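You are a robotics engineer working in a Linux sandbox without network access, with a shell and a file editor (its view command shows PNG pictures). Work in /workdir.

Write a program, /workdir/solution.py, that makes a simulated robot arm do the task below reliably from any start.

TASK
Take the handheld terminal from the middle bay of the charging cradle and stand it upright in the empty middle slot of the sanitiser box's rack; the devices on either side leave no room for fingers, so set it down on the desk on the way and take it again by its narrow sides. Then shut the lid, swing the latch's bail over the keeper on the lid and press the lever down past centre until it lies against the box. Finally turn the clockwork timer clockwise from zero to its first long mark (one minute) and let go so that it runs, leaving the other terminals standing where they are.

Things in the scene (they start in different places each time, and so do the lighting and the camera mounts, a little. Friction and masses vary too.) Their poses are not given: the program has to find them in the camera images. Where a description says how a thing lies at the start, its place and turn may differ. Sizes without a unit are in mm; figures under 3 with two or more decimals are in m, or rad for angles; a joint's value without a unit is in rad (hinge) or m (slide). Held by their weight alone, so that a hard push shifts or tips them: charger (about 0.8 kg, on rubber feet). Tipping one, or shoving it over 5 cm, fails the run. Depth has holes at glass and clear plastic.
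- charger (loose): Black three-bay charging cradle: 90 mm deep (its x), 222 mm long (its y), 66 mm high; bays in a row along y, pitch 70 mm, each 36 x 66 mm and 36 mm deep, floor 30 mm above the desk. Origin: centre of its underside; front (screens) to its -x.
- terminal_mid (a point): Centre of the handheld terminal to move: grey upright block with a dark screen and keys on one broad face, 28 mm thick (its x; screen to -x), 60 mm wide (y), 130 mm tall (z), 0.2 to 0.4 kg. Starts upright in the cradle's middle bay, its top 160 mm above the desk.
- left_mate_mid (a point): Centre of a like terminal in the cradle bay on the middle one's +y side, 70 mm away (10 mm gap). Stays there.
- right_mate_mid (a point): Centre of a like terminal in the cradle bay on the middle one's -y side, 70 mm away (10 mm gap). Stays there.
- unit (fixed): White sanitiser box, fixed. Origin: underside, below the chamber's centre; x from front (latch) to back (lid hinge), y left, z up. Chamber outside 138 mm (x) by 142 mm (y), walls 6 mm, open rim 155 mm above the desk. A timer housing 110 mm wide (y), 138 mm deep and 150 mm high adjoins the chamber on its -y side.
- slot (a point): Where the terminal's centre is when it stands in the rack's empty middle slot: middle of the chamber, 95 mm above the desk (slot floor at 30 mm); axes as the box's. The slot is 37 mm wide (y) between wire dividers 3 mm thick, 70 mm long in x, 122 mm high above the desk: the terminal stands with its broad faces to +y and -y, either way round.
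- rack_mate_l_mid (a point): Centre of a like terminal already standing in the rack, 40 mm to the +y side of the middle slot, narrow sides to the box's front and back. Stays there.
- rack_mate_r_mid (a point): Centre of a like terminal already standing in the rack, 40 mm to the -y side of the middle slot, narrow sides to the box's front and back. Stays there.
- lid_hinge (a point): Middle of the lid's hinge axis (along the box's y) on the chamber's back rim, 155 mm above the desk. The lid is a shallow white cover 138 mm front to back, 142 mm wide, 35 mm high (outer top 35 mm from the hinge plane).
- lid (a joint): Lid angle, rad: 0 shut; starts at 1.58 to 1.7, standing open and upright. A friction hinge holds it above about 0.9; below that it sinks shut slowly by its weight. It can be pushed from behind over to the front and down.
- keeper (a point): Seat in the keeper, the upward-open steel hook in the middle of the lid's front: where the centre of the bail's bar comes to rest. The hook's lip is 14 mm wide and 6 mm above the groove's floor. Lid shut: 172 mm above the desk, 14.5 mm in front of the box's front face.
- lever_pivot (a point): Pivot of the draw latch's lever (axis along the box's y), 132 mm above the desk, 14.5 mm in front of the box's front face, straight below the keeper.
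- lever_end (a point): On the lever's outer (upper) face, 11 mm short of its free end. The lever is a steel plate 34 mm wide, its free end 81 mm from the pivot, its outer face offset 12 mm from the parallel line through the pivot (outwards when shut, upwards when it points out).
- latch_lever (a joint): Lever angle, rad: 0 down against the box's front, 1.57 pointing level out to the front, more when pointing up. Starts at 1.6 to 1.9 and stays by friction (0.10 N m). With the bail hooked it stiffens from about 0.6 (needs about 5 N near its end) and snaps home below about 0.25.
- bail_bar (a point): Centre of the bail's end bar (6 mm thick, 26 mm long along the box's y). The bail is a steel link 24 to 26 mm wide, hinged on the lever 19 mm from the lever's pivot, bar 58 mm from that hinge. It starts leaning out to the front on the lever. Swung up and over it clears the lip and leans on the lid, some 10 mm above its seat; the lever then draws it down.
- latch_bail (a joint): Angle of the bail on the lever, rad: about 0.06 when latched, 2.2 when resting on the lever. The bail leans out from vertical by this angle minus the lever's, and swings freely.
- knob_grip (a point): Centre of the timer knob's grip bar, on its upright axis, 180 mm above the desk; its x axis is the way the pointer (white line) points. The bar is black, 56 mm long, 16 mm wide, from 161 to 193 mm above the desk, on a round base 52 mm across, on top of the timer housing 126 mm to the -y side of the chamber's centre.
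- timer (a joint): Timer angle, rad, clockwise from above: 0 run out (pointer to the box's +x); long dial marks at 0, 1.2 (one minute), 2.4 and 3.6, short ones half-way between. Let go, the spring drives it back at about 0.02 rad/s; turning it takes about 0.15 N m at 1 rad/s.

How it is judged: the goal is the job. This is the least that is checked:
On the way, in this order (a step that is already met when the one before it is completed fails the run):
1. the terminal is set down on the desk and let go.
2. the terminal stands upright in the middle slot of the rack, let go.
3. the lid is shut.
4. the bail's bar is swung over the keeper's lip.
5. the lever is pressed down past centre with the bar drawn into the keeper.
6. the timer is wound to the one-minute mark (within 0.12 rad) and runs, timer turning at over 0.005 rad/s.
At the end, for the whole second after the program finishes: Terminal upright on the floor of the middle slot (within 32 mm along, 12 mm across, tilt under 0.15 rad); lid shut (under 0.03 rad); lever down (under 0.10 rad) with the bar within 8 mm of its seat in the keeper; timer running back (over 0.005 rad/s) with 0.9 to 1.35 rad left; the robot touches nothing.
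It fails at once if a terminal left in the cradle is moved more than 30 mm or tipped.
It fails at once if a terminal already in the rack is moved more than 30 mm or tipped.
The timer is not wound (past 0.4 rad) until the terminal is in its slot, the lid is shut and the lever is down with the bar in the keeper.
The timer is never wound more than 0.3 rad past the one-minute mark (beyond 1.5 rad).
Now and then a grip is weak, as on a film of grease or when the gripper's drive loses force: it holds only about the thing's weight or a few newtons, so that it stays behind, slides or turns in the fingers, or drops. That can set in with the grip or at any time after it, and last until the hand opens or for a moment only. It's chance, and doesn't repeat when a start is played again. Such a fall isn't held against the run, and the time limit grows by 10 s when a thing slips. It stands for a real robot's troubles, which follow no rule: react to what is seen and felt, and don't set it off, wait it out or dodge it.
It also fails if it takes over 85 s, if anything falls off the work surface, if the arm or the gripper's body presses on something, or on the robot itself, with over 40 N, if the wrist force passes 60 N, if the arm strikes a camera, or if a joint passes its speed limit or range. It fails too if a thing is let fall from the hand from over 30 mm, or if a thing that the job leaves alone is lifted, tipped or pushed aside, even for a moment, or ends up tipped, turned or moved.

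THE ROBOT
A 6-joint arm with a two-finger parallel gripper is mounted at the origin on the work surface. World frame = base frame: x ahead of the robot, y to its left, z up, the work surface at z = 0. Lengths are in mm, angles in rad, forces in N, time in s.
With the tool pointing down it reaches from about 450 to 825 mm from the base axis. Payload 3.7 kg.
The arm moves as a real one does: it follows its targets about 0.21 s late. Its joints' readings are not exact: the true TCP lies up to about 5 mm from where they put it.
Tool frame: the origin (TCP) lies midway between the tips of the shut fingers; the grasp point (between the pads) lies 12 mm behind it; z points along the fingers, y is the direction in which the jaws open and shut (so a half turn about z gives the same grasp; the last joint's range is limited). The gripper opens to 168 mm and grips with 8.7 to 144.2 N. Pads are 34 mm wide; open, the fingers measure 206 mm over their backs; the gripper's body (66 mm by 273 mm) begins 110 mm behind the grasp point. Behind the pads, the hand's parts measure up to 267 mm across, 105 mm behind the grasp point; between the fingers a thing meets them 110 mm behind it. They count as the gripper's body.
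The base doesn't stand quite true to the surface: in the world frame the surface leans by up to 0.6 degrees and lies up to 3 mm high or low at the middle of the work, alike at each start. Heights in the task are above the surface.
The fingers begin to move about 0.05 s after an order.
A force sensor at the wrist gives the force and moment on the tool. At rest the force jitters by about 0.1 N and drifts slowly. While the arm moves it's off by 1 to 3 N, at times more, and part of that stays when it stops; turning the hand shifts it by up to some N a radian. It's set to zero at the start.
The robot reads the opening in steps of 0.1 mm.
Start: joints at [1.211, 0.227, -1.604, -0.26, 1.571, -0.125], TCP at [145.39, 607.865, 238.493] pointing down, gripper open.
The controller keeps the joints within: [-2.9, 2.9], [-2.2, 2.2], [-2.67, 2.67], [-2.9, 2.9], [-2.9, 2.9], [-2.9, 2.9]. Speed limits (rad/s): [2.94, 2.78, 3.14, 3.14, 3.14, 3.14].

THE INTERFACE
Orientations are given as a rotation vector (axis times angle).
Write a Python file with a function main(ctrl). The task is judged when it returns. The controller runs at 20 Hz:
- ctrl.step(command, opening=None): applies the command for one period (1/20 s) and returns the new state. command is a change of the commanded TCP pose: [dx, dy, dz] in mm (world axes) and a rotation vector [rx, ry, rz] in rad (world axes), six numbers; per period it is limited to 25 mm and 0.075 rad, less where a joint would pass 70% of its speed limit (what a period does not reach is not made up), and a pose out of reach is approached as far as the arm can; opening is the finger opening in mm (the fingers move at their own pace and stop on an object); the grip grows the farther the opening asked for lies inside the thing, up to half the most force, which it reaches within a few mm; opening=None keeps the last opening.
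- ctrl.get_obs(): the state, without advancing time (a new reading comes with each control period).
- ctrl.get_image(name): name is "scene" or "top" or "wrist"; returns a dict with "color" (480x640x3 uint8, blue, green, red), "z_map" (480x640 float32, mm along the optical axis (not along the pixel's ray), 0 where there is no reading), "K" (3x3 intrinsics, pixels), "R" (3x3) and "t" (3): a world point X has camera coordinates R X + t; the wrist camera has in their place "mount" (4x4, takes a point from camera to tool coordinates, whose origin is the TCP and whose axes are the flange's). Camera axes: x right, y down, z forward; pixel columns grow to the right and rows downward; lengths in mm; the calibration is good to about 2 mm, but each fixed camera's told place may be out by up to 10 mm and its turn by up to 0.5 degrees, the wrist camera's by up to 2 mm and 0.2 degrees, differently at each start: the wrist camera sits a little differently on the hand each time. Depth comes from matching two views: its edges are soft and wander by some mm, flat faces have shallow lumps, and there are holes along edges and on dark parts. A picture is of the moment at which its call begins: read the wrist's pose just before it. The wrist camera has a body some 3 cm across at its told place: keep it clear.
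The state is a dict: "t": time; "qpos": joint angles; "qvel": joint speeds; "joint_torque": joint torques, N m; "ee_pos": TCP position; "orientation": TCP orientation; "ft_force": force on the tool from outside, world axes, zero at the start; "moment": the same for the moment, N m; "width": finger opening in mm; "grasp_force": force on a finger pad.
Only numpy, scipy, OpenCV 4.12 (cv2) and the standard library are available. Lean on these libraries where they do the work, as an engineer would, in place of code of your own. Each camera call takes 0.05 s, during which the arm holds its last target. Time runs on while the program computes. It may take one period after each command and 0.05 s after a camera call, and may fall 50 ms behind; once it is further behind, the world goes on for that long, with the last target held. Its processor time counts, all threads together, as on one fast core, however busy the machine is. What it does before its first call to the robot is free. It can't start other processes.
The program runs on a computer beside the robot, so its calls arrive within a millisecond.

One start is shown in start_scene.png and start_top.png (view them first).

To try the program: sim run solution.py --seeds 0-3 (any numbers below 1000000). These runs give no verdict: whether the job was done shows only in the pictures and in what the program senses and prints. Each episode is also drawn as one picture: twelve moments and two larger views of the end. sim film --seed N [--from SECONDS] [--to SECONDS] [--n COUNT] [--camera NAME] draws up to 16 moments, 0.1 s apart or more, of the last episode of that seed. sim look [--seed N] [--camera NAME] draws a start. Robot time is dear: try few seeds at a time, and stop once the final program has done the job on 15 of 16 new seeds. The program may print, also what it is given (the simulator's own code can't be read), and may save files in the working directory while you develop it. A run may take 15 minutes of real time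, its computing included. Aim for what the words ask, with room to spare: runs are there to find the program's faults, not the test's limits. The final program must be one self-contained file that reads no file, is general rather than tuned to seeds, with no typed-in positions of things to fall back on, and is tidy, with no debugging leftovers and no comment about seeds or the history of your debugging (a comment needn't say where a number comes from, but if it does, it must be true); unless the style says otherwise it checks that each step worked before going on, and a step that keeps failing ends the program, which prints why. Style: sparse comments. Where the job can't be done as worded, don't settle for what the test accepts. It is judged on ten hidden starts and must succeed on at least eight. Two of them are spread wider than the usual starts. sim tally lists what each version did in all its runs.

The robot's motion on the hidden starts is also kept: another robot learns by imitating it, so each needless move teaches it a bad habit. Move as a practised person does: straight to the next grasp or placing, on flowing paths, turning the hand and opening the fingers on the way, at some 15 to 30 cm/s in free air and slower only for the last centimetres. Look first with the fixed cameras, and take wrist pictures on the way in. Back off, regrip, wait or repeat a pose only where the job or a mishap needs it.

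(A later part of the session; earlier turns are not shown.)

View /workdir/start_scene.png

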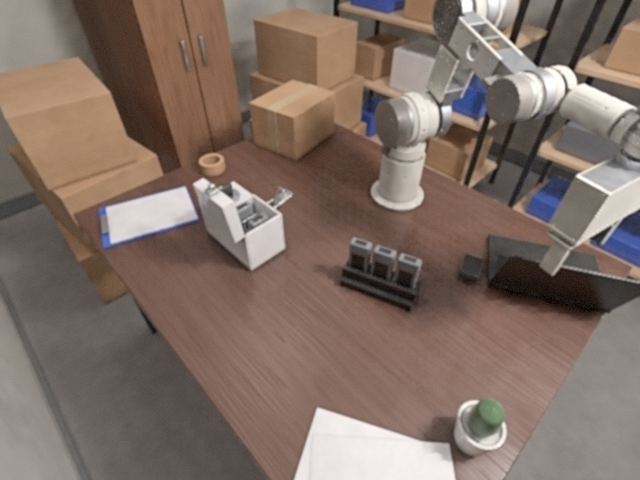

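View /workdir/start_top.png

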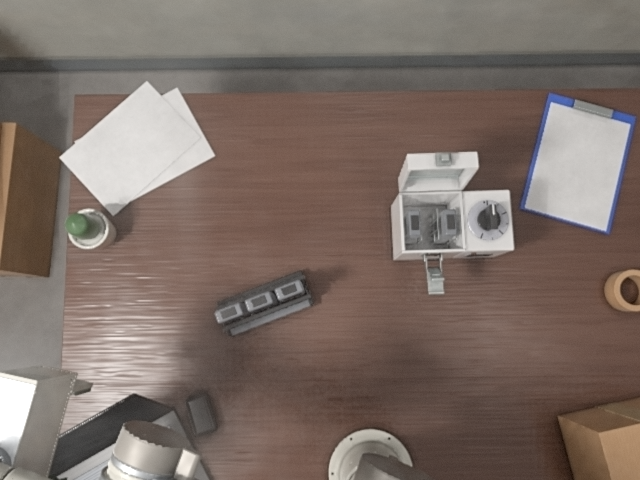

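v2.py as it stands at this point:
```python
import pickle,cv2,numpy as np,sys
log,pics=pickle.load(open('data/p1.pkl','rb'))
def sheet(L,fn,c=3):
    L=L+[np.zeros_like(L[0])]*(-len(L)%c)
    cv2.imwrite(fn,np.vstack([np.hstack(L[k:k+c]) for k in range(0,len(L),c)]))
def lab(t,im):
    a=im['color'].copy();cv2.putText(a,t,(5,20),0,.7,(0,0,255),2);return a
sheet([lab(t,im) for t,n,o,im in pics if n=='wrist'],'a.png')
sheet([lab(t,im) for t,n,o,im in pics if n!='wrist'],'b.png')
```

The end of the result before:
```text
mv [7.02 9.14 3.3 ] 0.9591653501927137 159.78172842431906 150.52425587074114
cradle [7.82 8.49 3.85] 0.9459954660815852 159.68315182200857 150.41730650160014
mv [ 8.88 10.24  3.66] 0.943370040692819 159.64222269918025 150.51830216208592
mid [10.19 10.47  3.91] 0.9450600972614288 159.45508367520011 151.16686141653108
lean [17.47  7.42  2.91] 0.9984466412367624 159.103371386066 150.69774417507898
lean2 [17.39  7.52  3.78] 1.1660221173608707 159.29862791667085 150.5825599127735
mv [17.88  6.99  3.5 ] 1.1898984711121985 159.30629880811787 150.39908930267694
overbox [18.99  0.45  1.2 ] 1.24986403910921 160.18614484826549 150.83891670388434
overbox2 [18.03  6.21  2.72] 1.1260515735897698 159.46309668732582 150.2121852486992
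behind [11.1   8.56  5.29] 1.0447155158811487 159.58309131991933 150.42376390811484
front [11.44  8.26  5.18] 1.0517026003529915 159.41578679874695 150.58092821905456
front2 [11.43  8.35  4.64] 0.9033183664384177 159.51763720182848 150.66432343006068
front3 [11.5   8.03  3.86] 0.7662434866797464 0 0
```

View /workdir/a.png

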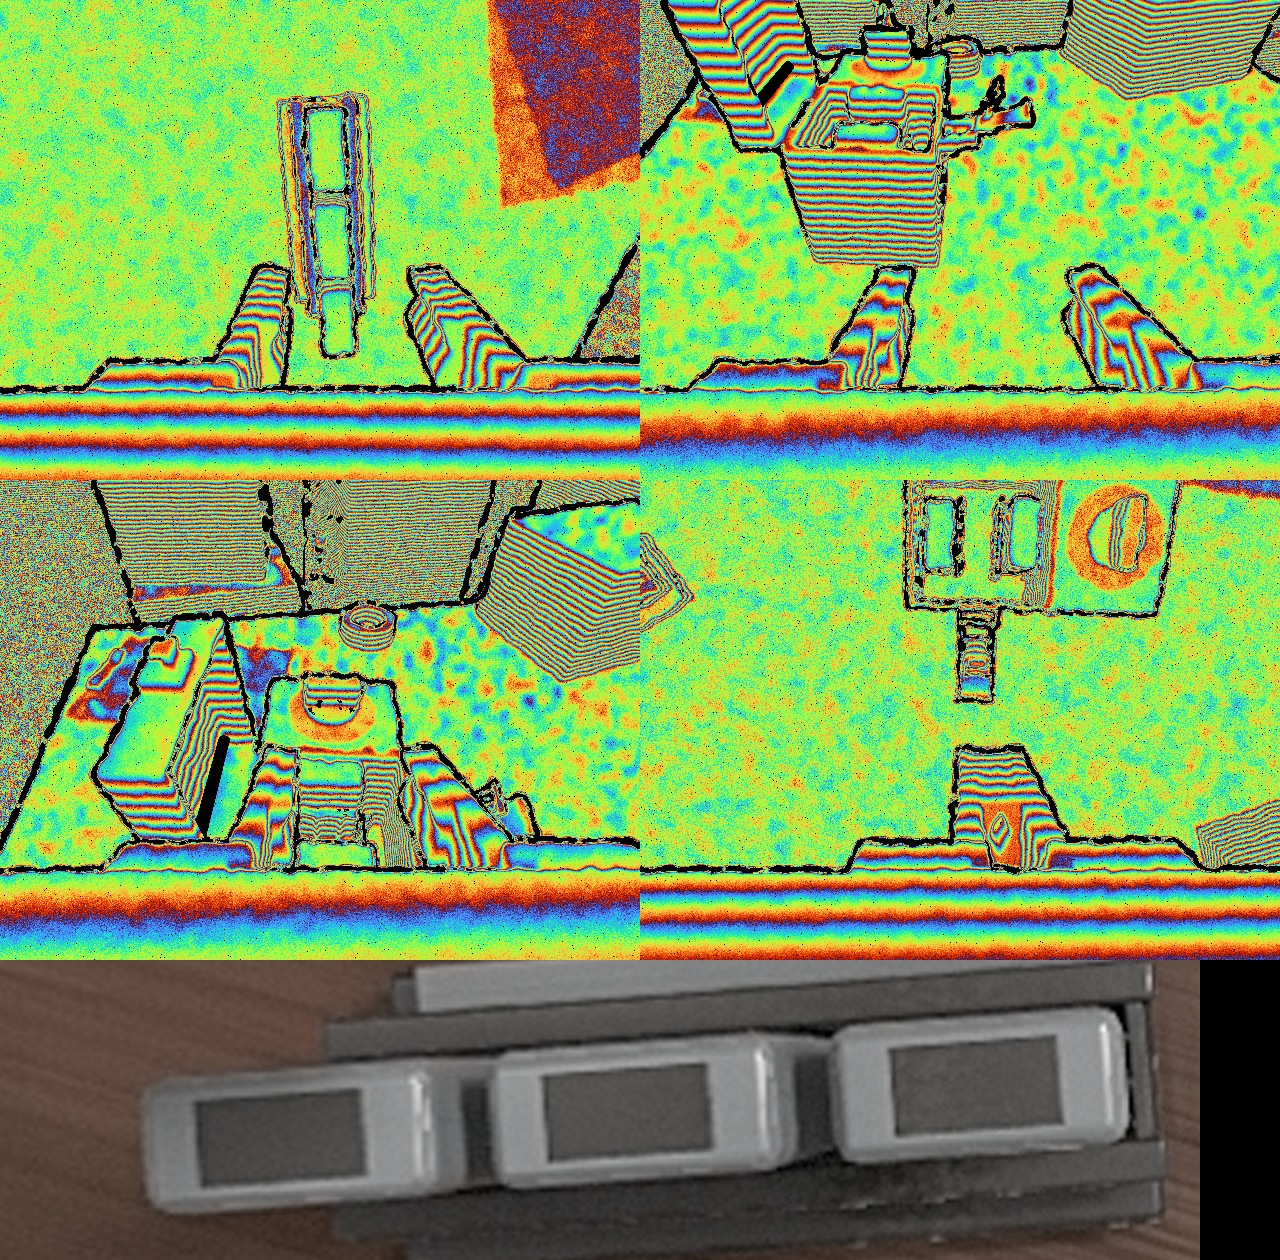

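```bash
cd /workdir; cat > v5.py <<'E'
import pickle,cv2,numpy as np
np.set_printoptions(precision=2,suppress=True,linewidth=200)
def tool(im):
    K=im['K'];z=im['z_map'];v,u=np.indices(z.shape)
    P=np.stack([(u-K[0,2])/K[0,0]*z,(v-K[1,2])/K[1,1]*z,z],-1)
    return P@im['mount'][:3,:3].T+im['mount'][:3,3]
R=[]
for i in range(8):
    d=pickle.load(open(f'data/start{i}.pkl','rb'));im=d['wrist'];X=tool(im)[im['z_map']>0];x,y,z=X.T
    r=[np.median(x[z<-140])]
    for s in(1,-1):
        r+=[np.median(y[(abs(x)<11)&(z>-108)&(z<-76)&(abs(s*y-92)<6)]),np.median(z[(abs(x-3)<10)&(abs(z+66)<4)&(abs(s*y-89)<2.5)]),np.median(x[(abs(x-17)<4)&(z>-60)&(z<-15)&(abs(s*y-94)<6)])]
    g=cv2.cvtColor(im['color'],cv2.COLOR_BGR2GRAY).astype('f4')
    def pk(p,o): 
        p=abs(np.diff(p));k=p.argmax();return o+k+.5+.5*(p[k-1]-p[k+1])/(p[k-1]-2*p[k]+p[k+1])
    r+=[pk(g[260:278,514:524].mean(1),260),pk(g[380:398,230:300].mean(1),380)]
    print(np.array(r),im['mount'][:3,3]);R.append(r)
print(np.mean(R,0),np.std(R,0))
E
python3 v5.py
```

```text
[ 33.13  92.79 -65.76  17.21 -92.08 -66.24  16.75 266.63 390.17] [ 100.3   -18.66 -220.48]
[ 32.88  91.71 -64.59  16.9  -94.66 -64.41  16.55 266.75 388.58] [ 100.3   -18.66 -220.48]
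[ 32.55  92.72 -65.05  16.22 -92.36 -64.68  16.54 267.78 388.95] [ 100.3   -18.66 -220.48]
[ 34.17  92.57 -65.87  17.89 -92.51 -65.89  17.86 265.47 386.55] [ 100.3   -18.66 -220.48]
[ 34.23  92.83 -63.33  18.07 -92.47 -63.31  17.49 268.57 380.47] [ 100.3   -18.66 -220.48]
[ 35.35  92.34 -64.29  18.8  -92.27 -64.11  19.29 262.55 380.56] [ 100.3   -18.66 -220.48]
[ 33.77  93.32 -65.4   17.27 -92.3  -66.05  17.21 266.67 388.53] [ 100.3   -18.66 -220.48]
[ 33.54  92.7  -64.44  17.27 -93.5  -64.12  16.92 265.54 386.51] [ 100.3   -18.66 -220.48]
[ 33.7   92.62 -64.84  17.45 -92.77 -64.85  17.33 266.24 386.29] [0.84 0.43 0.8  0.74 0.82 1.01 0.86 1.7  3.52]
```

```bash
cd /workdir; cat > solution.py <<'E'
"""Move a terminal from its cradle into the sanitiser box, latch the box and start its timer.

Units are mm, rad, N and s. A hand pose is [x, y, z, yaw, lean, tilt_x, tilt_y]: the hand points
down, leans about its jaw axis, yaws, and is then tilted to match the desk.
"""
from dataclasses import dataclass, replace

import cv2
import numpy as np
from scipy.spatial.transform import Rotation

PERIOD = 0.05
QUARTER = np.pi / 2
UP = np.array([0.0, 0.0, 1.0])

TERMINAL_HEIGHT = 130
FLOOR = 30  # of the cradle's bays and of the rack
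LEVER_PIVOT = np.array([-83.5, 0, 132])
LID_HINGE = np.array([69, 0, 155])
KNOB_Y = -126
ONE_MINUTE = 1.2
PAD_HALF = 17

# Hand poses (x, y, z, yaw, lean) in the terminal's frame. An upright hand would come down on the
# open lid, so the narrow sides are taken leaning far enough for the hand's body to pass beside the
# lid, and high enough for the pads to stay above the next terminal in the rack.
BROAD_GRIP = np.array([0, 0, 90, QUARTER, 0])
NARROW_GRIP = np.array([16, 0, 131.5, 0, 1.15])


class Failure(Exception):
    """The job cannot go on."""


class Mishap(Exception):
    """A step went wrong and may be tried again."""


# ---------------------------------------------------------------- geometry

def wrap(angle, period=2 * np.pi):
    return (angle + period / 2) % period - period / 2


def tilted(tilt, yaw):
    return Rotation.from_rotvec([*tilt, 0]) * Rotation.from_rotvec(yaw * UP)


def orientation(pose):
    return tilted(pose[5:], pose[3]) * Rotation.from_euler("xy", [np.pi, -pose[4]])


@dataclass
class Frame:
    """An object's pose: the centre of its underside, its yaw and the tilt of its upright axis."""
    origin: np.ndarray
    yaw: float
    tilt: np.ndarray

    def __post_init__(self):
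        self.axes = tilted(self.tilt, self.yaw).as_matrix()

    def world(self, points):
        return np.asarray(points, float) @ self.axes.T + self.origin

    def local(self, points):
        return (points - self.origin) @ self.axes

    def child(self, x, y, z, yaw=0.0):
        return Frame(self.world([x, y, z]), self.yaw + yaw, self.tilt)

    def pose(self, x, y, z, yaw=0.0, lean=0.0):
        return np.r_[self.world([x, y, z]), self.yaw + yaw, lean, self.tilt]

    def on(self, desk, height=0.0):
        """This frame levelled to the desk, at the given height above it."""
        x, y, _ = desk.local(self.origin)
        return Frame(desk.world([x, y, height]), self.yaw, desk.tilt)


def joint_angles(pose):
    """Inverse kinematics, elbow up; None where the pose is out of reach."""
    shoulder, upper, fore, offset, link, hand = 309.58, 334.6, 325.74, 78.0, 230.16, 313.39
    axes = orientation(pose).as_matrix()
    wrist = pose[:3] - hand * axes[:, 2]
    radius = np.hypot(*wrist[:2])
    if radius <= offset:
        return None
    q1 = np.arctan2(wrist[1], wrist[0]) - np.arcsin(offset / radius)
    axes = Rotation.from_rotvec(-q1 * UP).as_matrix() @ axes
    pitch = np.arctan2(-axes[2, 2], axes[0, 2])
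    along = np.array([np.sin(pitch), 0, np.cos(pitch)])
    q5 = QUARTER + np.arcsin(axes[1, 2])
    q6 = np.arctan2(along @ axes[:, 1], along @ axes[:, 0])
    out = np.sqrt(radius**2 - offset**2) - link * along[0]
    up = wrist[2] - shoulder - link * along[2]
    bend = (out**2 + up**2 - upper**2 - fore**2) / (2 * upper * fore)
    if abs(bend) > 1:
        return None
    bend = np.arccos(bend)
    q2 = np.arctan2(out, up) - np.arctan2(fore * np.sin(bend), upper + fore * np.cos(bend))
    return np.array([q1, q2, -bend, pitch - q2 - bend, q5, -q6])


def reachable(pose):
    q = joint_angles(pose)
    return (q is not None and np.all(np.abs(q) < [2.8, 2.1, 2.6, 2.8, 2.8, 2.75])
            and q[2] < -0.4 and q[4] > 0.25)


def robust_solve(design, target, scale, prior=None, rounds=4):
    """Linear least squares with Cauchy weights; prior holds each unknown towards zero."""
    damping = np.diag(np.full(design.shape[1], 1e-6) if prior is None else prior)
    solution = np.zeros(design.shape[1])
    for step in range(rounds):
        width = scale * 2 ** (rounds - 1 - step)
        weighted = design.T / (1 + ((target - design @ solution) / width) ** 2)
        solution = np.linalg.solve(weighted @ design + damping, weighted @ target)
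    return solution


# ---------------------------------------------------------------- object models

class Model:
    """Sample points on an object's flat faces and along its visible edges."""

    def __init__(self, spacing):
        self.spacing = spacing
        self.faces = np.empty((0, 6))  # point, outward normal
        self.edges = np.empty((0, 9))  # point, direction, direction of the brighter side or zero

    def grid(self, *spans):
        ticks = [np.linspace(*s, int((s[1] - s[0]) / self.spacing) + 2) if np.ndim(s) else [s]
                 for s in spans]
        return np.stack(np.meshgrid(*ticks), -1).reshape(-1, 3)

    def face(self, x, y, z, side=1):
        points = self.grid(x, y, z)
        normal = [side * (np.ndim(s) == 0) for s in (x, y, z)]
        self.faces = np.vstack([self.faces, np.c_[points, np.tile(normal, (len(points), 1))]])

    def edge(self, x, y, z, brighter=(0, 0, 0)):
        points = self.grid(x, y, z)
        rest = [*(np.ndim(s) for s in (x, y, z)), *brighter]
        self.edges = np.vstack([self.edges, np.c_[points, np.tile(rest, (len(points), 1))]])


def terminal_model():
    model = Model(2.5)
    model.face((-9, 9), (-24, 24), 130)
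    for s in (1, -1):
        model.edge(8.5 * s, (-14, 14), 130, (s, 0, 0))  # the dark window in its top
        model.edge((-6, 6), 16.8 * s, 130, (0, s, 0))
    model.spacing = 6
    for s in (1, -1):
        model.face(14 * s, (-24, 24), (60, 124), s)
    return model


def box_model():
    model = Model(9)
    model.face((-60, 60), 71, (20, 145))
    model.face(-69, (-170, 62), (20, 140), -1)
    model.face((-56, 56), -65, (125, 148))
    model.spacing = 4
    for s in (1, -1):
        model.face((50, 62) if s > 0 else (-62, -50), (-174, -80), 150)
        model.edge(69 * s, (-174, -78), 150)
        model.edge(69 * s, 71, (15, 150))
    model.edge((-62, 62), -181, 150)
    model.edge((-62, 62), 71, 0)
    return model


def open_box_model():
    model = box_model()
    model.edge(-69, (-65, 65), 155)
    model.edge((-58, 58), 65, 155, (0, 1, 0))
    model.spacing = 6
    model.face((88, 100), 71, (170, 280))
    return model


def shut_box_model():
    model = box_model()
    model.edge(-69, (-65, 65), 190)
    model.edge((-62, 62), 71, 190)
    model.spacing = 12
    model.face((-58, 58), (-60, 60), 190)
    return model


TERMINAL, OPEN_BOX, SHUT_BOX = terminal_model(), open_box_model(), shut_box_model()

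# Footprints seen from above, painted in order: (x0, x1, y0, y1, weight).
BOX_PRINT = [(-165, 140, -215, 105, -0.7), (-69, 69, -181, 71, 0), (-69, 69, -181, -71, 1),
             (69, 120, -71, 71, 0), (80, 104, -71, 71, 2), (-165, -69, -22, 22, 0),
             (-160, -110, -15, 15, 2), (-30, 30, 26, 54, 1), (-30, 30, -54, -26, 1)]
ROW_PRINT = [(-45, 45, -130, 130, -0.7), (-14, 14, -100, 100, 1)]


# ---------------------------------------------------------------- vision

class View:
    """One picture with the pose of its camera."""

    def __init__(self, image, axes, centre):
        self.K, self.depth = image["K"], image["z_map"]
        self.axes, self.centre = axes, centre
        self.grey = cv2.GaussianBlur(
            cv2.cvtColor(image["color"], cv2.COLOR_BGR2GRAY).astype(np.float32), (0, 0), 0.8)
        self.nearest = cv2.erode(np.where(self.depth > 0, self.depth, np.float32(1e4)),
                                 np.ones((9, 9), np.uint8))

    def rays(self, pixels):
        flat = (pixels - self.K[:2, 2]) / self.K[0, 0]
        return np.c_[flat, np.ones(len(flat))] @ self.axes.T

    def cloud(self, stride):
        rows, cols = np.nonzero(self.depth[::stride, ::stride])
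        rows, cols = rows * stride, cols * stride
        return self.centre + self.rays(np.c_[cols, rows]) * self.depth[rows, cols, None]

    def project(self, points):
        seen = (points - self.centre) @ self.axes
        depth = np.maximum(seen[:, 2], 1)
        return seen[:, :2] / depth[:, None] * self.K[0, 0] + self.K[:2, 2], depth

    @staticmethod
    def sample(image, pixels, mode=cv2.INTER_NEAREST):
        grid = pixels.astype(np.float32).reshape(len(pixels), -1, 2)
        return cv2.remap(image, grid, None, mode).reshape(pixels.shape[:-1])

    def desk(self, guess):
        """The desk's plane as this picture has it."""
        points = guess.local(self.cloud(7))
        points = points[(np.abs(points[:, 2]) < 30) & (np.hypot(*points[:, :2].T) < 900)]
        if len(points) < 600:
            return guess
        design = np.c_[points[:, 1], -points[:, 0], np.ones(len(points))]
        *tilt, height = robust_solve(design, points[:, 2], 0.8, rounds=6)
        return Frame(guess.world([0, 0, height]), 0.0, guess.tilt + tilt)

    def face_matches(self, model, frame, gate):
        """Model points, their normals, and how far along these the measured surface lies."""
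        points, normals = model.faces[:, :3], model.faces[:, 3:]
        sight = frame.local(self.centre) - points
        facing = np.sum(sight * normals, 1) / np.linalg.norm(sight, axis=1)
        pixels = np.round(self.project(frame.world(points))[0])
        depth = self.sample(self.depth, pixels)
        measured = frame.local(self.centre + self.rays(pixels) * depth[:, None])
        offset = np.sum((measured - points) * normals, 1)
        keep = (depth > 0) & (facing > 0.3) & (np.abs(offset) < gate)
        return points[keep], normals[keep], offset[keep]

    def edge_matches(self, model, frame, gate):
        """The same for edges: each is matched to the plane through the camera and its image."""
        points, along, brighter = np.split(model.edges, 3, axis=1)
        pixels, depth = self.project(frame.world(points))
        normals = np.cross(points - frame.local(self.centre), along)
        normals /= np.linalg.norm(normals, axis=1, keepdims=True)
        across = self.project(frame.world(points + normals))[0] - pixels
        steps = np.arange(-gate, gate + 0.25, 0.5)
        profile = self.sample(self.grey, pixels[:, None] + across[:, None] * steps[:, None],
                              cv2.INTER_LINEAR)
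        slope = np.gradient(profile, axis=1)
        sign = np.sign(np.sum(normals * brighter, 1))[:, None]
        slope = np.where(sign == 0, np.abs(slope), sign * slope) * np.exp(-0.5 * (steps / gate) ** 2)
        peak = slope.max(1, keepdims=True)
        near_peak = np.abs(steps - steps[slope.argmax(1), None]) <= 1
        weight = np.maximum(slope - 0.5 * peak, 0) * near_peak + 1e-9
        offset = weight @ steps / weight.sum(1)
        inside = np.all((pixels > 20) & (pixels < [620, 460]), 1)
        unhidden = np.abs(self.sample(self.nearest, pixels) - depth) < 14 + gate
        keep = inside & unhidden & (peak[:, 0] > 1.5)
        return points[keep], normals[keep], offset[keep]

    def fit(self, model, frame, gates=(8, 5, 3, 2), free_tilt=False):
        """Refine an object's frame; also returns how many face and edge points then agree."""
        pivot = model.edges[:, :3].mean(0)
        hold = 1e2 if free_tilt else 1e12
        for gate in gates:
            faces = self.face_matches(model, frame, gate)
            edges = self.edge_matches(model, frame, gate)
            points, normals, offset = (np.concatenate(pair) for pair in zip(faces, edges))
            design = np.c_[normals, np.cross(points - pivot, normals)]
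            change = robust_solve(design, offset, 0.4 * gate, [1, 1, 1, hold, hold, 3e2], rounds=3)
            anchor = frame.world(pivot + change[:3])
            turn = frame.axes @ change[3:]
            frame = Frame(frame.origin, frame.yaw + change[5],
                          frame.tilt + (turn[:2] if free_tilt else 0))
            frame = replace(frame, origin=anchor - frame.axes @ pivot)
        return frame, np.sum(np.abs(faces[2]) < 1.5), np.sum(np.abs(edges[2]) < 1.5)


def within(points, x, y, z):
    low, high = np.transpose([x, y, z])
    return points[np.all((points > low) & (points < high), 1)]


class HeightMap:
    """The highest point seen over each cell of the desk, from points in the desk's frame."""

    def __init__(self, points, centre, half, cell):
        self.cell, self.corner = cell, np.subtract(centre, half)
        self.height = np.full(np.ceil(np.multiply(half, 2 / cell)).astype(int), -50, np.float32)
        index = np.round((points[:, :2] - self.corner) / cell).astype(int)
        keep = np.all((index >= 0) & (index < self.height.shape), 1)
        np.maximum.at(self.height, tuple(index[keep].T), points[keep, 2].astype(np.float32))

    def at(self, layer, xy):
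        index = np.round((xy[..., :2] - self.corner) / self.cell).astype(int)
        index = np.clip(index, 0, np.subtract(layer.shape, 1))
        return layer[index[..., 0], index[..., 1]]

    def clearance(self, height):
        """Distance from each cell to the nearest thing that is higher than this."""
        free = (self.height < height).astype(np.uint8)
        return cv2.distanceTransform(free, cv2.DIST_L2, 5) * self.cell

    def match(self, footprint, band, yaws):
        """Best (score up to 1, x, y, yaw) of a footprint among the cells in a height band."""
        mask = ((self.height > band[0]) & (self.height < band[1])).astype(np.float32)
        reach = int(np.hypot(*np.abs(footprint[0][:4]).reshape(2, 2).max(1)) / self.cell)
        u, v = np.mgrid[-reach:reach + 1, -reach:reach + 1] * self.cell
        best = (-1.0, 0.0, 0.0, 0.0)
        for yaw in yaws:
            x, y = u * np.cos(yaw) + v * np.sin(yaw), v * np.cos(yaw) - u * np.sin(yaw)
            kernel = np.zeros(u.shape, np.float32)
            for x0, x1, y0, y1, weight in footprint:
                kernel[(x >= x0) & (x <= x1) & (y >= y0) & (y <= y1)] = weight
            score = cv2.filter2D(mask, -1, kernel / kernel[kernel > 0].sum(),
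                                 borderType=cv2.BORDER_CONSTANT)
            index = np.unravel_index(score.argmax(), score.shape)
            best = max(best, (score[index], *(self.corner + np.multiply(index, self.cell)), yaw))
        return best


def locate(points, desk, footprint, band, centre, half, yaws, cell):
    """Find a footprint by a coarse and then a fine search; returns its frame and score."""
    points = points[points[:, 2] > band[0]]
    _, x, y, yaw = HeightMap(points, centre, half, 2.5 * cell).match(footprint, band, yaws)
    span = np.abs(footprint[0][:4]).max()
    fine = yaw + np.linspace(-1, 1, 9) * (yaws[1] - yaws[0])
    score, x, y, yaw = HeightMap(points, (x, y), (span, span), cell).match(footprint, band, fine)
    return desk.child(x, y, 0, yaw), score


# ---------------------------------------------------------------- motion

class Arm:
    """Moves the hand by overlapping smooth strokes, so that paths flow through their corners."""

    def __init__(self, ctrl):
        self.ctrl, self.obs = ctrl, ctrl.get_obs()
        heading = Rotation.from_rotvec(self.obs["orientation"]).apply([1, 0, 0])
        self.goal = np.r_[self.obs["ee_pos"], np.arctan2(heading[1], heading[0]), 0, 0, 0]
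        self.sent = self.goal.copy()
        self.strokes = []  # (start time, duration, change of pose)
        self.clock = self.late = 0.0
        self.opening = None
        self.held_width = None
        self.forces = [self.obs["ft_force"]]
        self.force_limit = 25
        self.mount_shift = np.zeros(3)

    @property
    def position(self):
        return self.obs["ee_pos"]

    @property
    def force(self):
        return self.obs["ft_force"]

    def tick(self):
        catch_up = min(self.late, PERIOD / 2)
        self.late -= catch_up
        self.clock += PERIOD + catch_up
        self.strokes = [s for s in self.strokes if s[0] + s[1] > self.clock]
        target = self.goal.copy()
        for start, duration, change in self.strokes:
            phase = (self.clock - start) / duration
            target -= change * (1 - phase**2 * (3 - 2 * phase))
        self.send(target)
        if np.linalg.norm(self.force) > self.force_limit:
            self.halt()
            raise Mishap("the hand ran into something")
        if self.held_width and self.obs["width"] < self.held_width - 4:
            self.halt()
            raise Mishap("the terminal slipped out of the fingers")

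    def send(self, target):
        """Step towards a pose, no faster than the controller follows in full."""
        joints = joint_angles(target)
        if joints is None:
            raise Failure("a pose that the job needs is out of reach")
        turn = (orientation(target) * orientation(self.sent).inv()).magnitude()
        excess = max(1, np.linalg.norm(target[:3] - self.sent[:3]) / 24, turn / 0.072,
                     np.abs(joints - joint_angles(self.sent)).max() / 0.09)
        target = self.sent + (target - self.sent) / excess
        turn = (orientation(target) * orientation(self.sent).inv()).as_rotvec()
        self.obs = self.ctrl.step(np.r_[target[:3] - self.sent[:3], turn], self.opening)
        self.sent = target
        self.forces = self.forces[-5:] + [self.force]

    def stroke(self, pose, speed=300.0, duration=0.25):
        """Start a stroke to a pose, on top of those under way; returns its duration."""
        change = pose - self.goal
        distance = np.linalg.norm(change[:3])
        duration = max(duration, 1.5 * distance / speed, np.sqrt(distance / 280),
                       1.5 * np.hypot(*change[3:5]) / 1.35)
        self.strokes.append((self.clock, duration, change))
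        self.goal = np.array(pose, float)
        return duration

    def go(self, pose, speed=300.0, until=1.0, duration=0.25):
        """Stroke to a pose; returns when the given share of the stroke's time has passed."""
        self.wait(until * self.stroke(pose, speed, duration))

    def wait(self, seconds):
        end = self.clock + seconds - PERIOD / 2
        while self.clock < end:
            self.tick()

    def finish(self, remaining=0.0):
        self.wait(max((s[0] + s[1] for s in self.strokes), default=0) - self.clock - remaining)

    def settle(self, tolerance=1.5):
        self.finish()
        for _ in range(10):
            if np.linalg.norm(self.position - self.goal[:3]) < tolerance:
                break
            self.tick()

    def halt(self):
        self.strokes = []
        self.goal = np.r_[self.position, self.sent[3:]]

    def lower_until_contact(self, frame, travel, speed=14.0, threshold=4.0):
        """Creep down along the frame's upright axis; returns whether something was met."""
        up = frame.axes[:, 2]
        rest = np.median(self.forces, 0)
        for _ in range(int(travel / (speed * PERIOD))):
            self.goal[:3] -= up * speed * PERIOD
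            self.tick()
            if (self.force - rest) @ up > threshold:
                self.halt()
                return True
        return False

    def grip(self, width, squeeze=8.0):
        """Close on a thing of this width; returns whether it is there."""
        self.opening = width - squeeze
        for _ in range(24):
            before = self.obs["width"]
            self.tick()
            if self.obs["grasp_force"] > 3 and abs(self.obs["width"] - before) < 0.2:
                break
        return abs(self.obs["width"] - width) < 3

    def release(self, opening, gap=5.0):
        self.held_width, self.opening = None, opening
        free = min(self.obs["width"] + gap, opening - 1)
        for _ in range(12):
            if self.obs["width"] > free:
                break
            self.tick()

    def look(self, name="wrist"):
        obs = self.ctrl.get_obs()
        image = self.ctrl.get_image(name)
        self.late = PERIOD
        if name != "wrist":
            return View(image, image["R"].T, -image["R"].T @ image["t"])
        hand = Rotation.from_rotvec(obs["orientation"]).as_matrix()
        mount = image["mount"]
        return View(image, hand @ mount[:3, :3],
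                    obs["ee_pos"] + hand @ (mount[:3, 3] + self.mount_shift))

    def calibrate_camera(self):
        """Correct the wrist camera's place from how it sees the open fingers."""
        half = self.obs["width"] / 2
        image = self.ctrl.get_image("wrist")
        points = View(image, image["mount"][:3, :3], image["mount"][:3, 3]).cloud(2)
        points = points[points[:, 2] < 0]
        for _ in range(2):
            errors = []
            for side in (1, -1):
                finger = (points + self.mount_shift) * [1, side, 1] - [0, half, 0]
                flank = within(finger, (13, 22), (4, 16), (-60, -15))
                inner = within(finger, (-11, 11), (3, 14), (-108, -76))
                pad_heel = within(finger, (-7, 13), (2.5, 7.5), (-70, -60))
                if min(len(flank), len(inner), len(pad_heel)) < 5:
                    return
                errors.append([np.median(flank[:, 0]) - PAD_HALF, side * np.median(inner[:, 1]),
                               np.median(pad_heel[:, 2]) + 65])
            self.mount_shift -= np.mean(errors, 0)


# ---------------------------------------------------------------- the job

def note(*a): pass


class Job:
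    def __init__(self, ctrl):
        self.arm = Arm(ctrl)
        self.desk = Frame(np.zeros(3), 0.0, np.zeros(2))
        self.box = self.terminal = self.spot = None
        self.hold = None

    def survey(self):
        """Find the box and the cradle from above, and a place to set the terminal down."""
        arm = self.arm
        view = arm.look("top")
        arm.calibrate_camera()
        desk = view.desk(self.desk)
        points = desk.local(view.cloud(1))
        points = within(points, (0, 1000), (-750, 750), (-15, 340))
        area = (550, 0), (400, 650)
        box, score = locate(points, desk, BOX_PRINT, (125, 340), *area,
                            np.arange(-QUARTER, QUARTER, 0.15), 4)
        note('box', box, score)
        if score < 0.5:
            raise Failure("the sanitiser box was not found")
        box = view.fit(OPEN_BOX, box, gates=(8, 5, 4))[0]
        others = points[np.linalg.norm(points[:, :2] - desk.local(box.world([0, -55, 0]))[:2],
                                       axis=1) > 180]
        row, score = locate(others, desk, ROW_PRINT, (135, 185), *area,
                            np.arange(0, np.pi, 0.15), 4)
        note('row', row, score, box)
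        if score < 0.4:
            raise Failure("the cradle was not found")
        bearing = np.arctan2(row.origin[1], row.origin[0])
        row = replace(row, yaw=bearing + wrap(row.yaw - bearing, np.pi))
        self.box, self.terminal = box.on(self.desk), row.on(self.desk, FLOOR)
        self.map = HeightMap(points, *area, 6)
        self.spot = self.choose_spot(self.terminal)
        note('spot', self.spot, arm.mount_shift)

    def choose_spot(self, cradle):
        """The free place on the desk with the shortest way from the cradle to the box."""
        ground, box = self.map, self.box
        low, cradle_high, terminal_high, lid_high = (ground.clearance(h) for h in (9, 90, 120, 215))
        spots = ground.corner + np.argwhere(np.abs(ground.height[::3, ::3]) < 9) * 3 * ground.cell
        spots = spots[(ground.at(low, spots) > 90) & (ground.at(lid_high, spots) > 180)]
        spots = np.c_[spots, np.zeros(len(spots))]
        exits = cradle.world(np.sign(cradle.local(spots)[:, :1]) * [70, 0, 0])
        ways = np.linspace(exits, spots, 12)
        gate = box.world([0, 150, 0])
        length = np.linalg.norm(spots - exits, axis=1) + 1.2 * np.linalg.norm(spots - gate, axis=1)
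        clear = (ground.at(cradle_high, ways).min(0) > 45) & (box.local(spots)[:, 1] > 130)
        under_body = np.stack(np.meshgrid(np.linspace(-170, -70, 5), np.linspace(-140, 140, 11), 0),
                              -1).reshape(-1, 3)
        options = []
        for turn in np.arange(-0.9, 0.91, 0.3):
            frame = Frame(np.zeros(3), box.yaw - QUARTER + turn, np.zeros(2))
            room = ground.at(terminal_high, spots[:, None] + frame.world(under_body)).min(1) > 25
            options += [(length[i] + 150 * abs(turn), i, frame.yaw)
                        for i in np.flatnonzero(room & clear)]
        for _, i, yaw in sorted(options):
            spot = Frame(spots[i], yaw, np.zeros(2))
            if reachable(spot.pose(*BROAD_GRIP)) and reachable(spot.pose(*NARROW_GRIP)):
                return spot
        raise Failure("there is no free place on the desk to set the terminal down")

    def see_box(self, view, model, gates=(8, 5, 3, 2)):
        box, faces, edges = view.fit(model, self.box.on(self.desk), gates)
        note('seebox', self.box.local(box.origin), box.yaw - self.box.yaw, faces, edges, box)
        if faces > 40 and edges > 30:
            self.box = box

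    def take_from_cradle(self):
        arm, guess = self.arm, self.terminal
        arm.opening = 70
        above = guess.pose(0, 10, 215, QUARTER)
        arm.stroke(arm.goal + [0, 0, 45, 0, 0, 0, 0])
        arm.wait(0.1)
        arm.stroke(above + [0, 0, 68, 0, 0, 0, 0] * np.ones(7) * 0.6)
        arm.finish(0.7)
        arm.stroke(above, duration=0.9)
        arm.finish(0.15)
        view = arm.look()
        self.desk = view.desk(self.desk)
        points = self.desk.local(view.cloud(3))
        row, score = locate(points, self.desk, ROW_PRINT, (150, 170), guess.origin[:2], (150, 150),
                            guess.yaw + np.array([-0.06, 0, 0.06]), 3)
        self.terminal, faces, edges = view.fit(TERMINAL, row.on(self.desk, FLOOR), (5, 3, 2))
        note('cradle', score, guess.local(row.origin), row.local(self.terminal.origin), self.terminal.yaw - row.yaw, faces, edges)
        if faces < 60:
            raise Mishap("the terminal was not seen in the cradle")
        shift = (self.terminal.origin - guess.origin) * [1, 1, 0]
        self.box = replace(self.box, origin=self.box.origin + shift)
        self.spot = replace(self.spot, origin=self.spot.origin + shift)
        arm.opening = 50
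        arm.go(self.terminal.pose(*BROAD_GRIP), 220)
        arm.settle(2.5)
        self.close_on_terminal(28, BROAD_GRIP)

    def close_on_terminal(self, width, grip):
        arm = self.arm
        if not arm.grip(width):
            raise Mishap("the fingers did not find the terminal")
        arm.held_width = arm.obs["width"]
        self.hold = np.r_[self.terminal.local(arm.position), grip[3:]]
        note('hold', self.hold, arm.obs['width'], arm.obs['grasp_force'])
        self.hold[0 if grip[3] else 1] = 0

    def held(self, frame, x=0.0, y=0.0, z=0.0):
        """The hand pose that puts the held terminal at an offset from a frame."""
        return frame.pose(*(self.hold + [x, y, z, 0, 0]))

    def see_held(self, view):
        arm = self.arm
        expected = Frame(np.zeros(3), arm.sent[3] - self.hold[3], arm.sent[5:])
        hand = Rotation.from_rotvec(view.obs["orientation"]).apply([0, 1, 0])
        expected = replace(expected, yaw=np.arctan2(hand[1], hand[0]) + QUARTER - self.hold[3])
        expected = replace(expected, origin=view.obs["ee_pos"] - expected.axes @ self.hold[:3])
        seen, faces, edges = view.fit(TERMINAL, expected, (8, 4, 2), free_tilt=True)
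        note('inhand', expected.local(seen.world([0, 0, 130])), seen.tilt - expected.tilt, seen.yaw - expected.yaw, faces, edges)

    def set_down(self):
        arm, cradle = self.arm, self.terminal
        side = np.sign(cradle.local(self.spot.origin)[0])
        arm.go(self.held(cradle, z=62), 200)
        self.see_held(arm.look())
        arm.go(self.held(cradle, 70 * side, 0, 62), until=0.65)
        over = self.held(self.spot.on(self.desk), z=70)
        arm.stroke(over)
        arm.finish(0.35)
        view = arm.look()
        self.see_held(view)
        self.desk = view.desk(self.desk)
        self.spot = self.spot.on(self.desk)
        arm.go(self.held(self.spot, z=3), 160)
        arm.wait(0.15)
        if not arm.lower_until_contact(self.spot, 15):
            raise Mishap("the desk was not felt under the terminal")
        note('down', self.spot.local(arm.position) - self.hold[:3])
        self.terminal = self.spot
        arm.release(100, gap=25)

    def take_by_narrow_sides(self):
        arm = self.arm
        arm.stroke(self.terminal.pose(*NARROW_GRIP))
        arm.finish()
        arm.opening = 80
        view = arm.look()
        self.desk = view.desk(self.desk)
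        old = self.terminal
        self.terminal, faces, edges = view.fit(TERMINAL, self.terminal.on(self.desk))
        note('standing', old.local(self.terminal.origin), self.terminal.yaw - old.yaw, faces, edges)
        if faces < 60:
            raise Mishap("the terminal was not seen standing on the desk")
        arm.stroke(self.terminal.pose(*NARROW_GRIP))
        arm.tick()
        self.see_box(view, OPEN_BOX, (12, 8, 5, 3, 2))
        arm.settle(1.0)
        self.close_on_terminal(60, NARROW_GRIP)

    def slot(self):
        return self.box.child(0, 0, FLOOR, -QUARTER)

    def put_in_rack(self):
        arm = self.arm
        clear = 148
        arm.go(self.held(self.terminal, z=FLOOR + clear), until=0.45)
        arm.go(self.held(self.slot(), x=-130, z=clear), until=0.6)
        view = arm.look()
        self.see_held(view)
        self.see_box(view, OPEN_BOX, (5, 3, 2))
        arm.finish(0.2)
        arm.stroke(self.held(self.slot(), z=clear))
        arm.finish(0.25)
        view = arm.look()
        self.see_held(view)
        self.see_box(view, OPEN_BOX, (4, 3, 2))
        arm.stroke(self.held(self.slot(), z=clear))
        arm.wait(0.15)
        arm.go(self.held(self.slot(), z=96), 150, until=0.9)
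        view = arm.look()
        arm.force_limit = 10
        arm.go(self.held(self.slot(), z=3), 130)
        arm.force_limit = 25
        arm.wait(0.15)
        if not arm.lower_until_contact(self.box, 12):
            raise Mishap("the rack's floor was not felt")
        note('seated', self.slot().local(arm.position) - self.hold[:3])
        arm.release(76)
        arm.go(self.box.pose(0, 30, 225, -QUARTER, NARROW_GRIP[4]), until=0.7)
        view = arm.look()
        seen, faces, edges = view.fit(TERMINAL, self.slot(), free_tilt=True)
        note('inslot', self.slot().local(seen.world([0, 0, 130])), seen.tilt - self.box.tilt, faces, edges)

    def on_lid(self, angle, gap=0.0):
        """The pose at which the shut fingertips touch the lid's outer top."""
        along = np.array([-np.cos(angle), 0, np.sin(angle)])
        outward = np.array([np.sin(angle), 0, np.cos(angle)])
        return LID_HINGE + 118 * along + (35 + gap) * outward + [PAD_HALF, 0, 0]

    def follow(self, points, speed, until=1.0):
        """Flow through a polyline of poses at a steady speed."""
        arm = self.arm
        for pose in points:
            seconds = np.linalg.norm(pose[:3] - arm.goal[:3]) / speed
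            arm.strokes.append((arm.clock, max(2 * seconds, 0.2), pose - arm.goal))
            arm.goal = pose.copy()
            arm.wait(seconds)

    def shut_lid(self):
        arm, box = self.arm, self.box
        arm.opening = 0
        arm.stroke(np.r_[arm.goal[:3], box.yaw, 0, box.tilt])
        arm.go(box.pose(20, 70, 325), until=0.7)
        arm.go(box.pose(155, 50, 320), until=0.75)
        arm.finish(0.3)
        arm.go(box.pose(150, 40, 268), until=0.8)
        self.follow([box.pose(*(self.on_lid(a) + [0, 20 * a, 0]))
                     for a in np.linspace(1.6, 0.25, 10)], 170)
        arm.go(box.pose(-165, 0, 222), until=0.9)

    def swing_bail(self):
        arm = self.arm
        view = arm.look()
        self.desk = view.desk(self.desk)
        self.see_box(view, SHUT_BOX)
        box = self.box
        points = box.local(view.cloud(2))
        lid = within(points, (-60, -20), (-55, 55), (170, 320))
        plate = within(points, (-160, -143), (-12, 12), (120, 185))
        note('lid', len(lid), np.median(lid[:, 2]), len(plate), np.median(plate, 0))
        x, _, z = np.median(plate, 0) - LEVER_PIVOT
        angle = np.arctan2(-x, -z) - np.arcsin(12 / np.hypot(x, z))
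        self.lever = angle
        bar = LEVER_PIVOT + [-19 - 58 * np.sin(2.2 - angle), 0, -19 * np.cos(angle - 0.19) + 58 * np.cos(2.2 - angle)]
        note('lever', angle, bar, np.percentile(within(points, (-142, -105), (-12, 12), (120, 205))[:, 2], 97))
        arm.go(box.pose(bar[0] - PAD_HALF - 12, 0, bar[2] - 8), 200, until=0.8)
        arm.go(box.pose(-90 - PAD_HALF, 0, 180), 110)
        arm.wait(0.1)

    def on_lever(self, angle):
        along = np.array([-np.sin(angle), 0, -np.cos(angle)])
        outward = np.array([-np.cos(angle), 0, np.sin(angle)])
        return LEVER_PIVOT + 62 * along + 12 * outward - [PAD_HALF, 0, 0]

    def press_lever(self):
        arm, box = self.arm, self.box
        arm.go(box.pose(-160, 0, 184), 200)
        view = arm.look()
        points = box.local(view.cloud(2))
        note('bail', len(within(points, (-100, -72), (-14, 14), (178, 200))), len(within(points, (-140, -104), (-14, 14), (172, 200))))
        self.follow([box.pose(*self.on_lever(a)) for a in np.linspace(self.lever, 0.08, 10)], 100)
        arm.settle(3)
        arm.go(box.pose(-140, 0, 100), until=0.5)
        arm.go(box.pose(-135, -20, 220), until=0.9)
        view = arm.look()
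        points = box.local(view.cloud(2))
        note('latched', len(within(points, (-100, -72), (-14, 14), (179, 200))), len(within(points, (-170, -104), (-20, 20), (40, 200))))

    def knob_angle(self, view):
        points = self.box.local(view.cloud(2))
        top = within(points, (-36, 36), (KNOB_Y - 36, KNOB_Y + 36), (189, 198))
        if len(top) < 40:
            return None
        vx, vy, x, y = cv2.fitLine(top[:, :2].astype(np.float32), cv2.DIST_L2, 0, 0.01, 0.01).ravel()
        note('knob', len(top), x, y, np.median(top[:, 2]), wrap(-np.arctan2(vy, vx) - 0.7, np.pi) + 0.7)
        return wrap(-np.arctan2(vy, vx) - 0.7, np.pi) + 0.7

    def wind_timer(self):
        arm = self.arm
        arm.opening = 40
        arm.go(self.box.pose(-10, KNOB_Y, 222), until=0.8)
        view = arm.look()
        self.see_box(view, SHUT_BOX, (4, 3, 2))
        self.knob_angle(view)
        knob = self.box.child(0, KNOB_Y, 0)
        arm.go(knob.pose(0, 0, 222), until=0.3)
        arm.go(knob.pose(0, 0, 171), 160)
        arm.settle(2)
        note('gripknob', arm.grip(16, 2.0), arm.obs['width'], arm.obs['grasp_force'], arm.force)
        arm.go(knob.pose(0, 0, 171, -ONE_MINUTE - 0.02), duration=1.5)
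        arm.wait(0.2)
        arm.release(36)
        arm.go(knob.pose(0, 0, 235, -ONE_MINUTE - 0.02), 200)
        arm.wait(0.1)
        self.knob_angle(arm.look())


def main(ctrl):
    cv2.setNumThreads(1)
    job = Job(ctrl)
    try:
        for step in (job.survey, job.take_from_cradle, job.set_down, job.take_by_narrow_sides,
                     job.put_in_rack, job.shut_lid, job.swing_bail, job.press_lever, job.wind_timer):
            note('==', step.__name__)
            step()
    except (Failure, Mishap) as error:
        print("Stopped:", error)
E
python3 - <<'E'
s=open('/workdir/solution.py').read()
s=s.replace('''        return View(image, hand @ mount[:3, :3],
                    obs["ee_pos"] + hand @ (mount[:3, 3] + self.mount_shift))''','''        view = View(image, hand @ mount[:3, :3],
                    obs["ee_pos"] + hand @ (mount[:3, 3] + self.mount_shift))
        view.obs = obs
        return view''')
open('/workdir/solution.py','w').write(s)
E
cat > off.py <<'E'
import pickle,time,numpy as np,cv2,sys
import solution as S
np.set_printoptions(precision=3,suppress=True,linewidth=200)
cv2.setNumThreads(1)
S.note=print
log,pics=pickle.load(open('data/p1.pkl','rb'))
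err=0
for o,p,r in log[::7]:
    R=S.Rotation.from_rotvec(o['orientation']).as_matrix();y=R[:,1];yaw=np.arctan2(y[1],y[0])+np.pi/2
    lean=np.arctan2(R[2,0],-R[2,2]);q=S.joint_angles(np.r_[o['ee_pos'],yaw,lean,0,0]);err=np.maximum(err,abs(q-o['qpos']))
print('ik',err)
class C:
    def __init__(s,d):s.d=d
    def get_obs(s):return s.d['obs']
    def get_image(s,n):return s.d[n]
for i in range(8):
    j=S.Job(C(pickle.load(open(f'data/start{i}.pkl','rb'))));t=time.process_time();j.survey();print('T',time.process_time()-t)
    if i==0:j0=j
for t,n,o,im in pics:
    if n=='wrist':
        j0.arm.ctrl=C({'obs':o,'wrist':im});t0=time.process_time();v=j0.arm.look();d=v.desk(j0.desk);b=v.fit(S.OPEN_BOX,j0.box.on(d),(12,8,5,3,2));print(t,b,time.process_time()-t0)
E
python3 off.py
```

```text
ik [0.097 0.085 0.272 0.457 0.188 0.075]
box Frame(origin=array([ 592.994, -165.008,   -2.732]), yaw=np.float64(-0.22079632679489736), tilt=array([ 0.008, -0.005])) 0.8983032
row Frame(origin=array([595.984, 323.978,   1.011]), yaw=np.float64(0.33749999999999997), tilt=array([ 0.008, -0.005])) 0.7108262 Frame(origin=array([ 592.135, -161.834,   -2.094]), yaw=np.float64(-0.20131665364168524), tilt=array([ 0.008, -0.005]))
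Traceback (most recent call last):
  File "/workdir/off.py", line 17, in <module>
    j=S.Job(C(pickle.load(open(f'data/start{i}.pkl','rb'))));t=time.process_time();j.survey();print('T',time.process_time()-t)
                                                                                   ~~~~~~~~^^
  File "/workdir/solution.py", line 540, in survey
    self.spot = self.choose_spot(self.terminal)
                ~~~~~~~~~~~~~~~~^^^^^^^^^^^^^^^
  File "/workdir/solution.py", line 567, in choose_spot
    raise Failure("there is no free place on the desk to set the terminal down")
solution.Failure: there is no free place on the desk to set the terminal down
```

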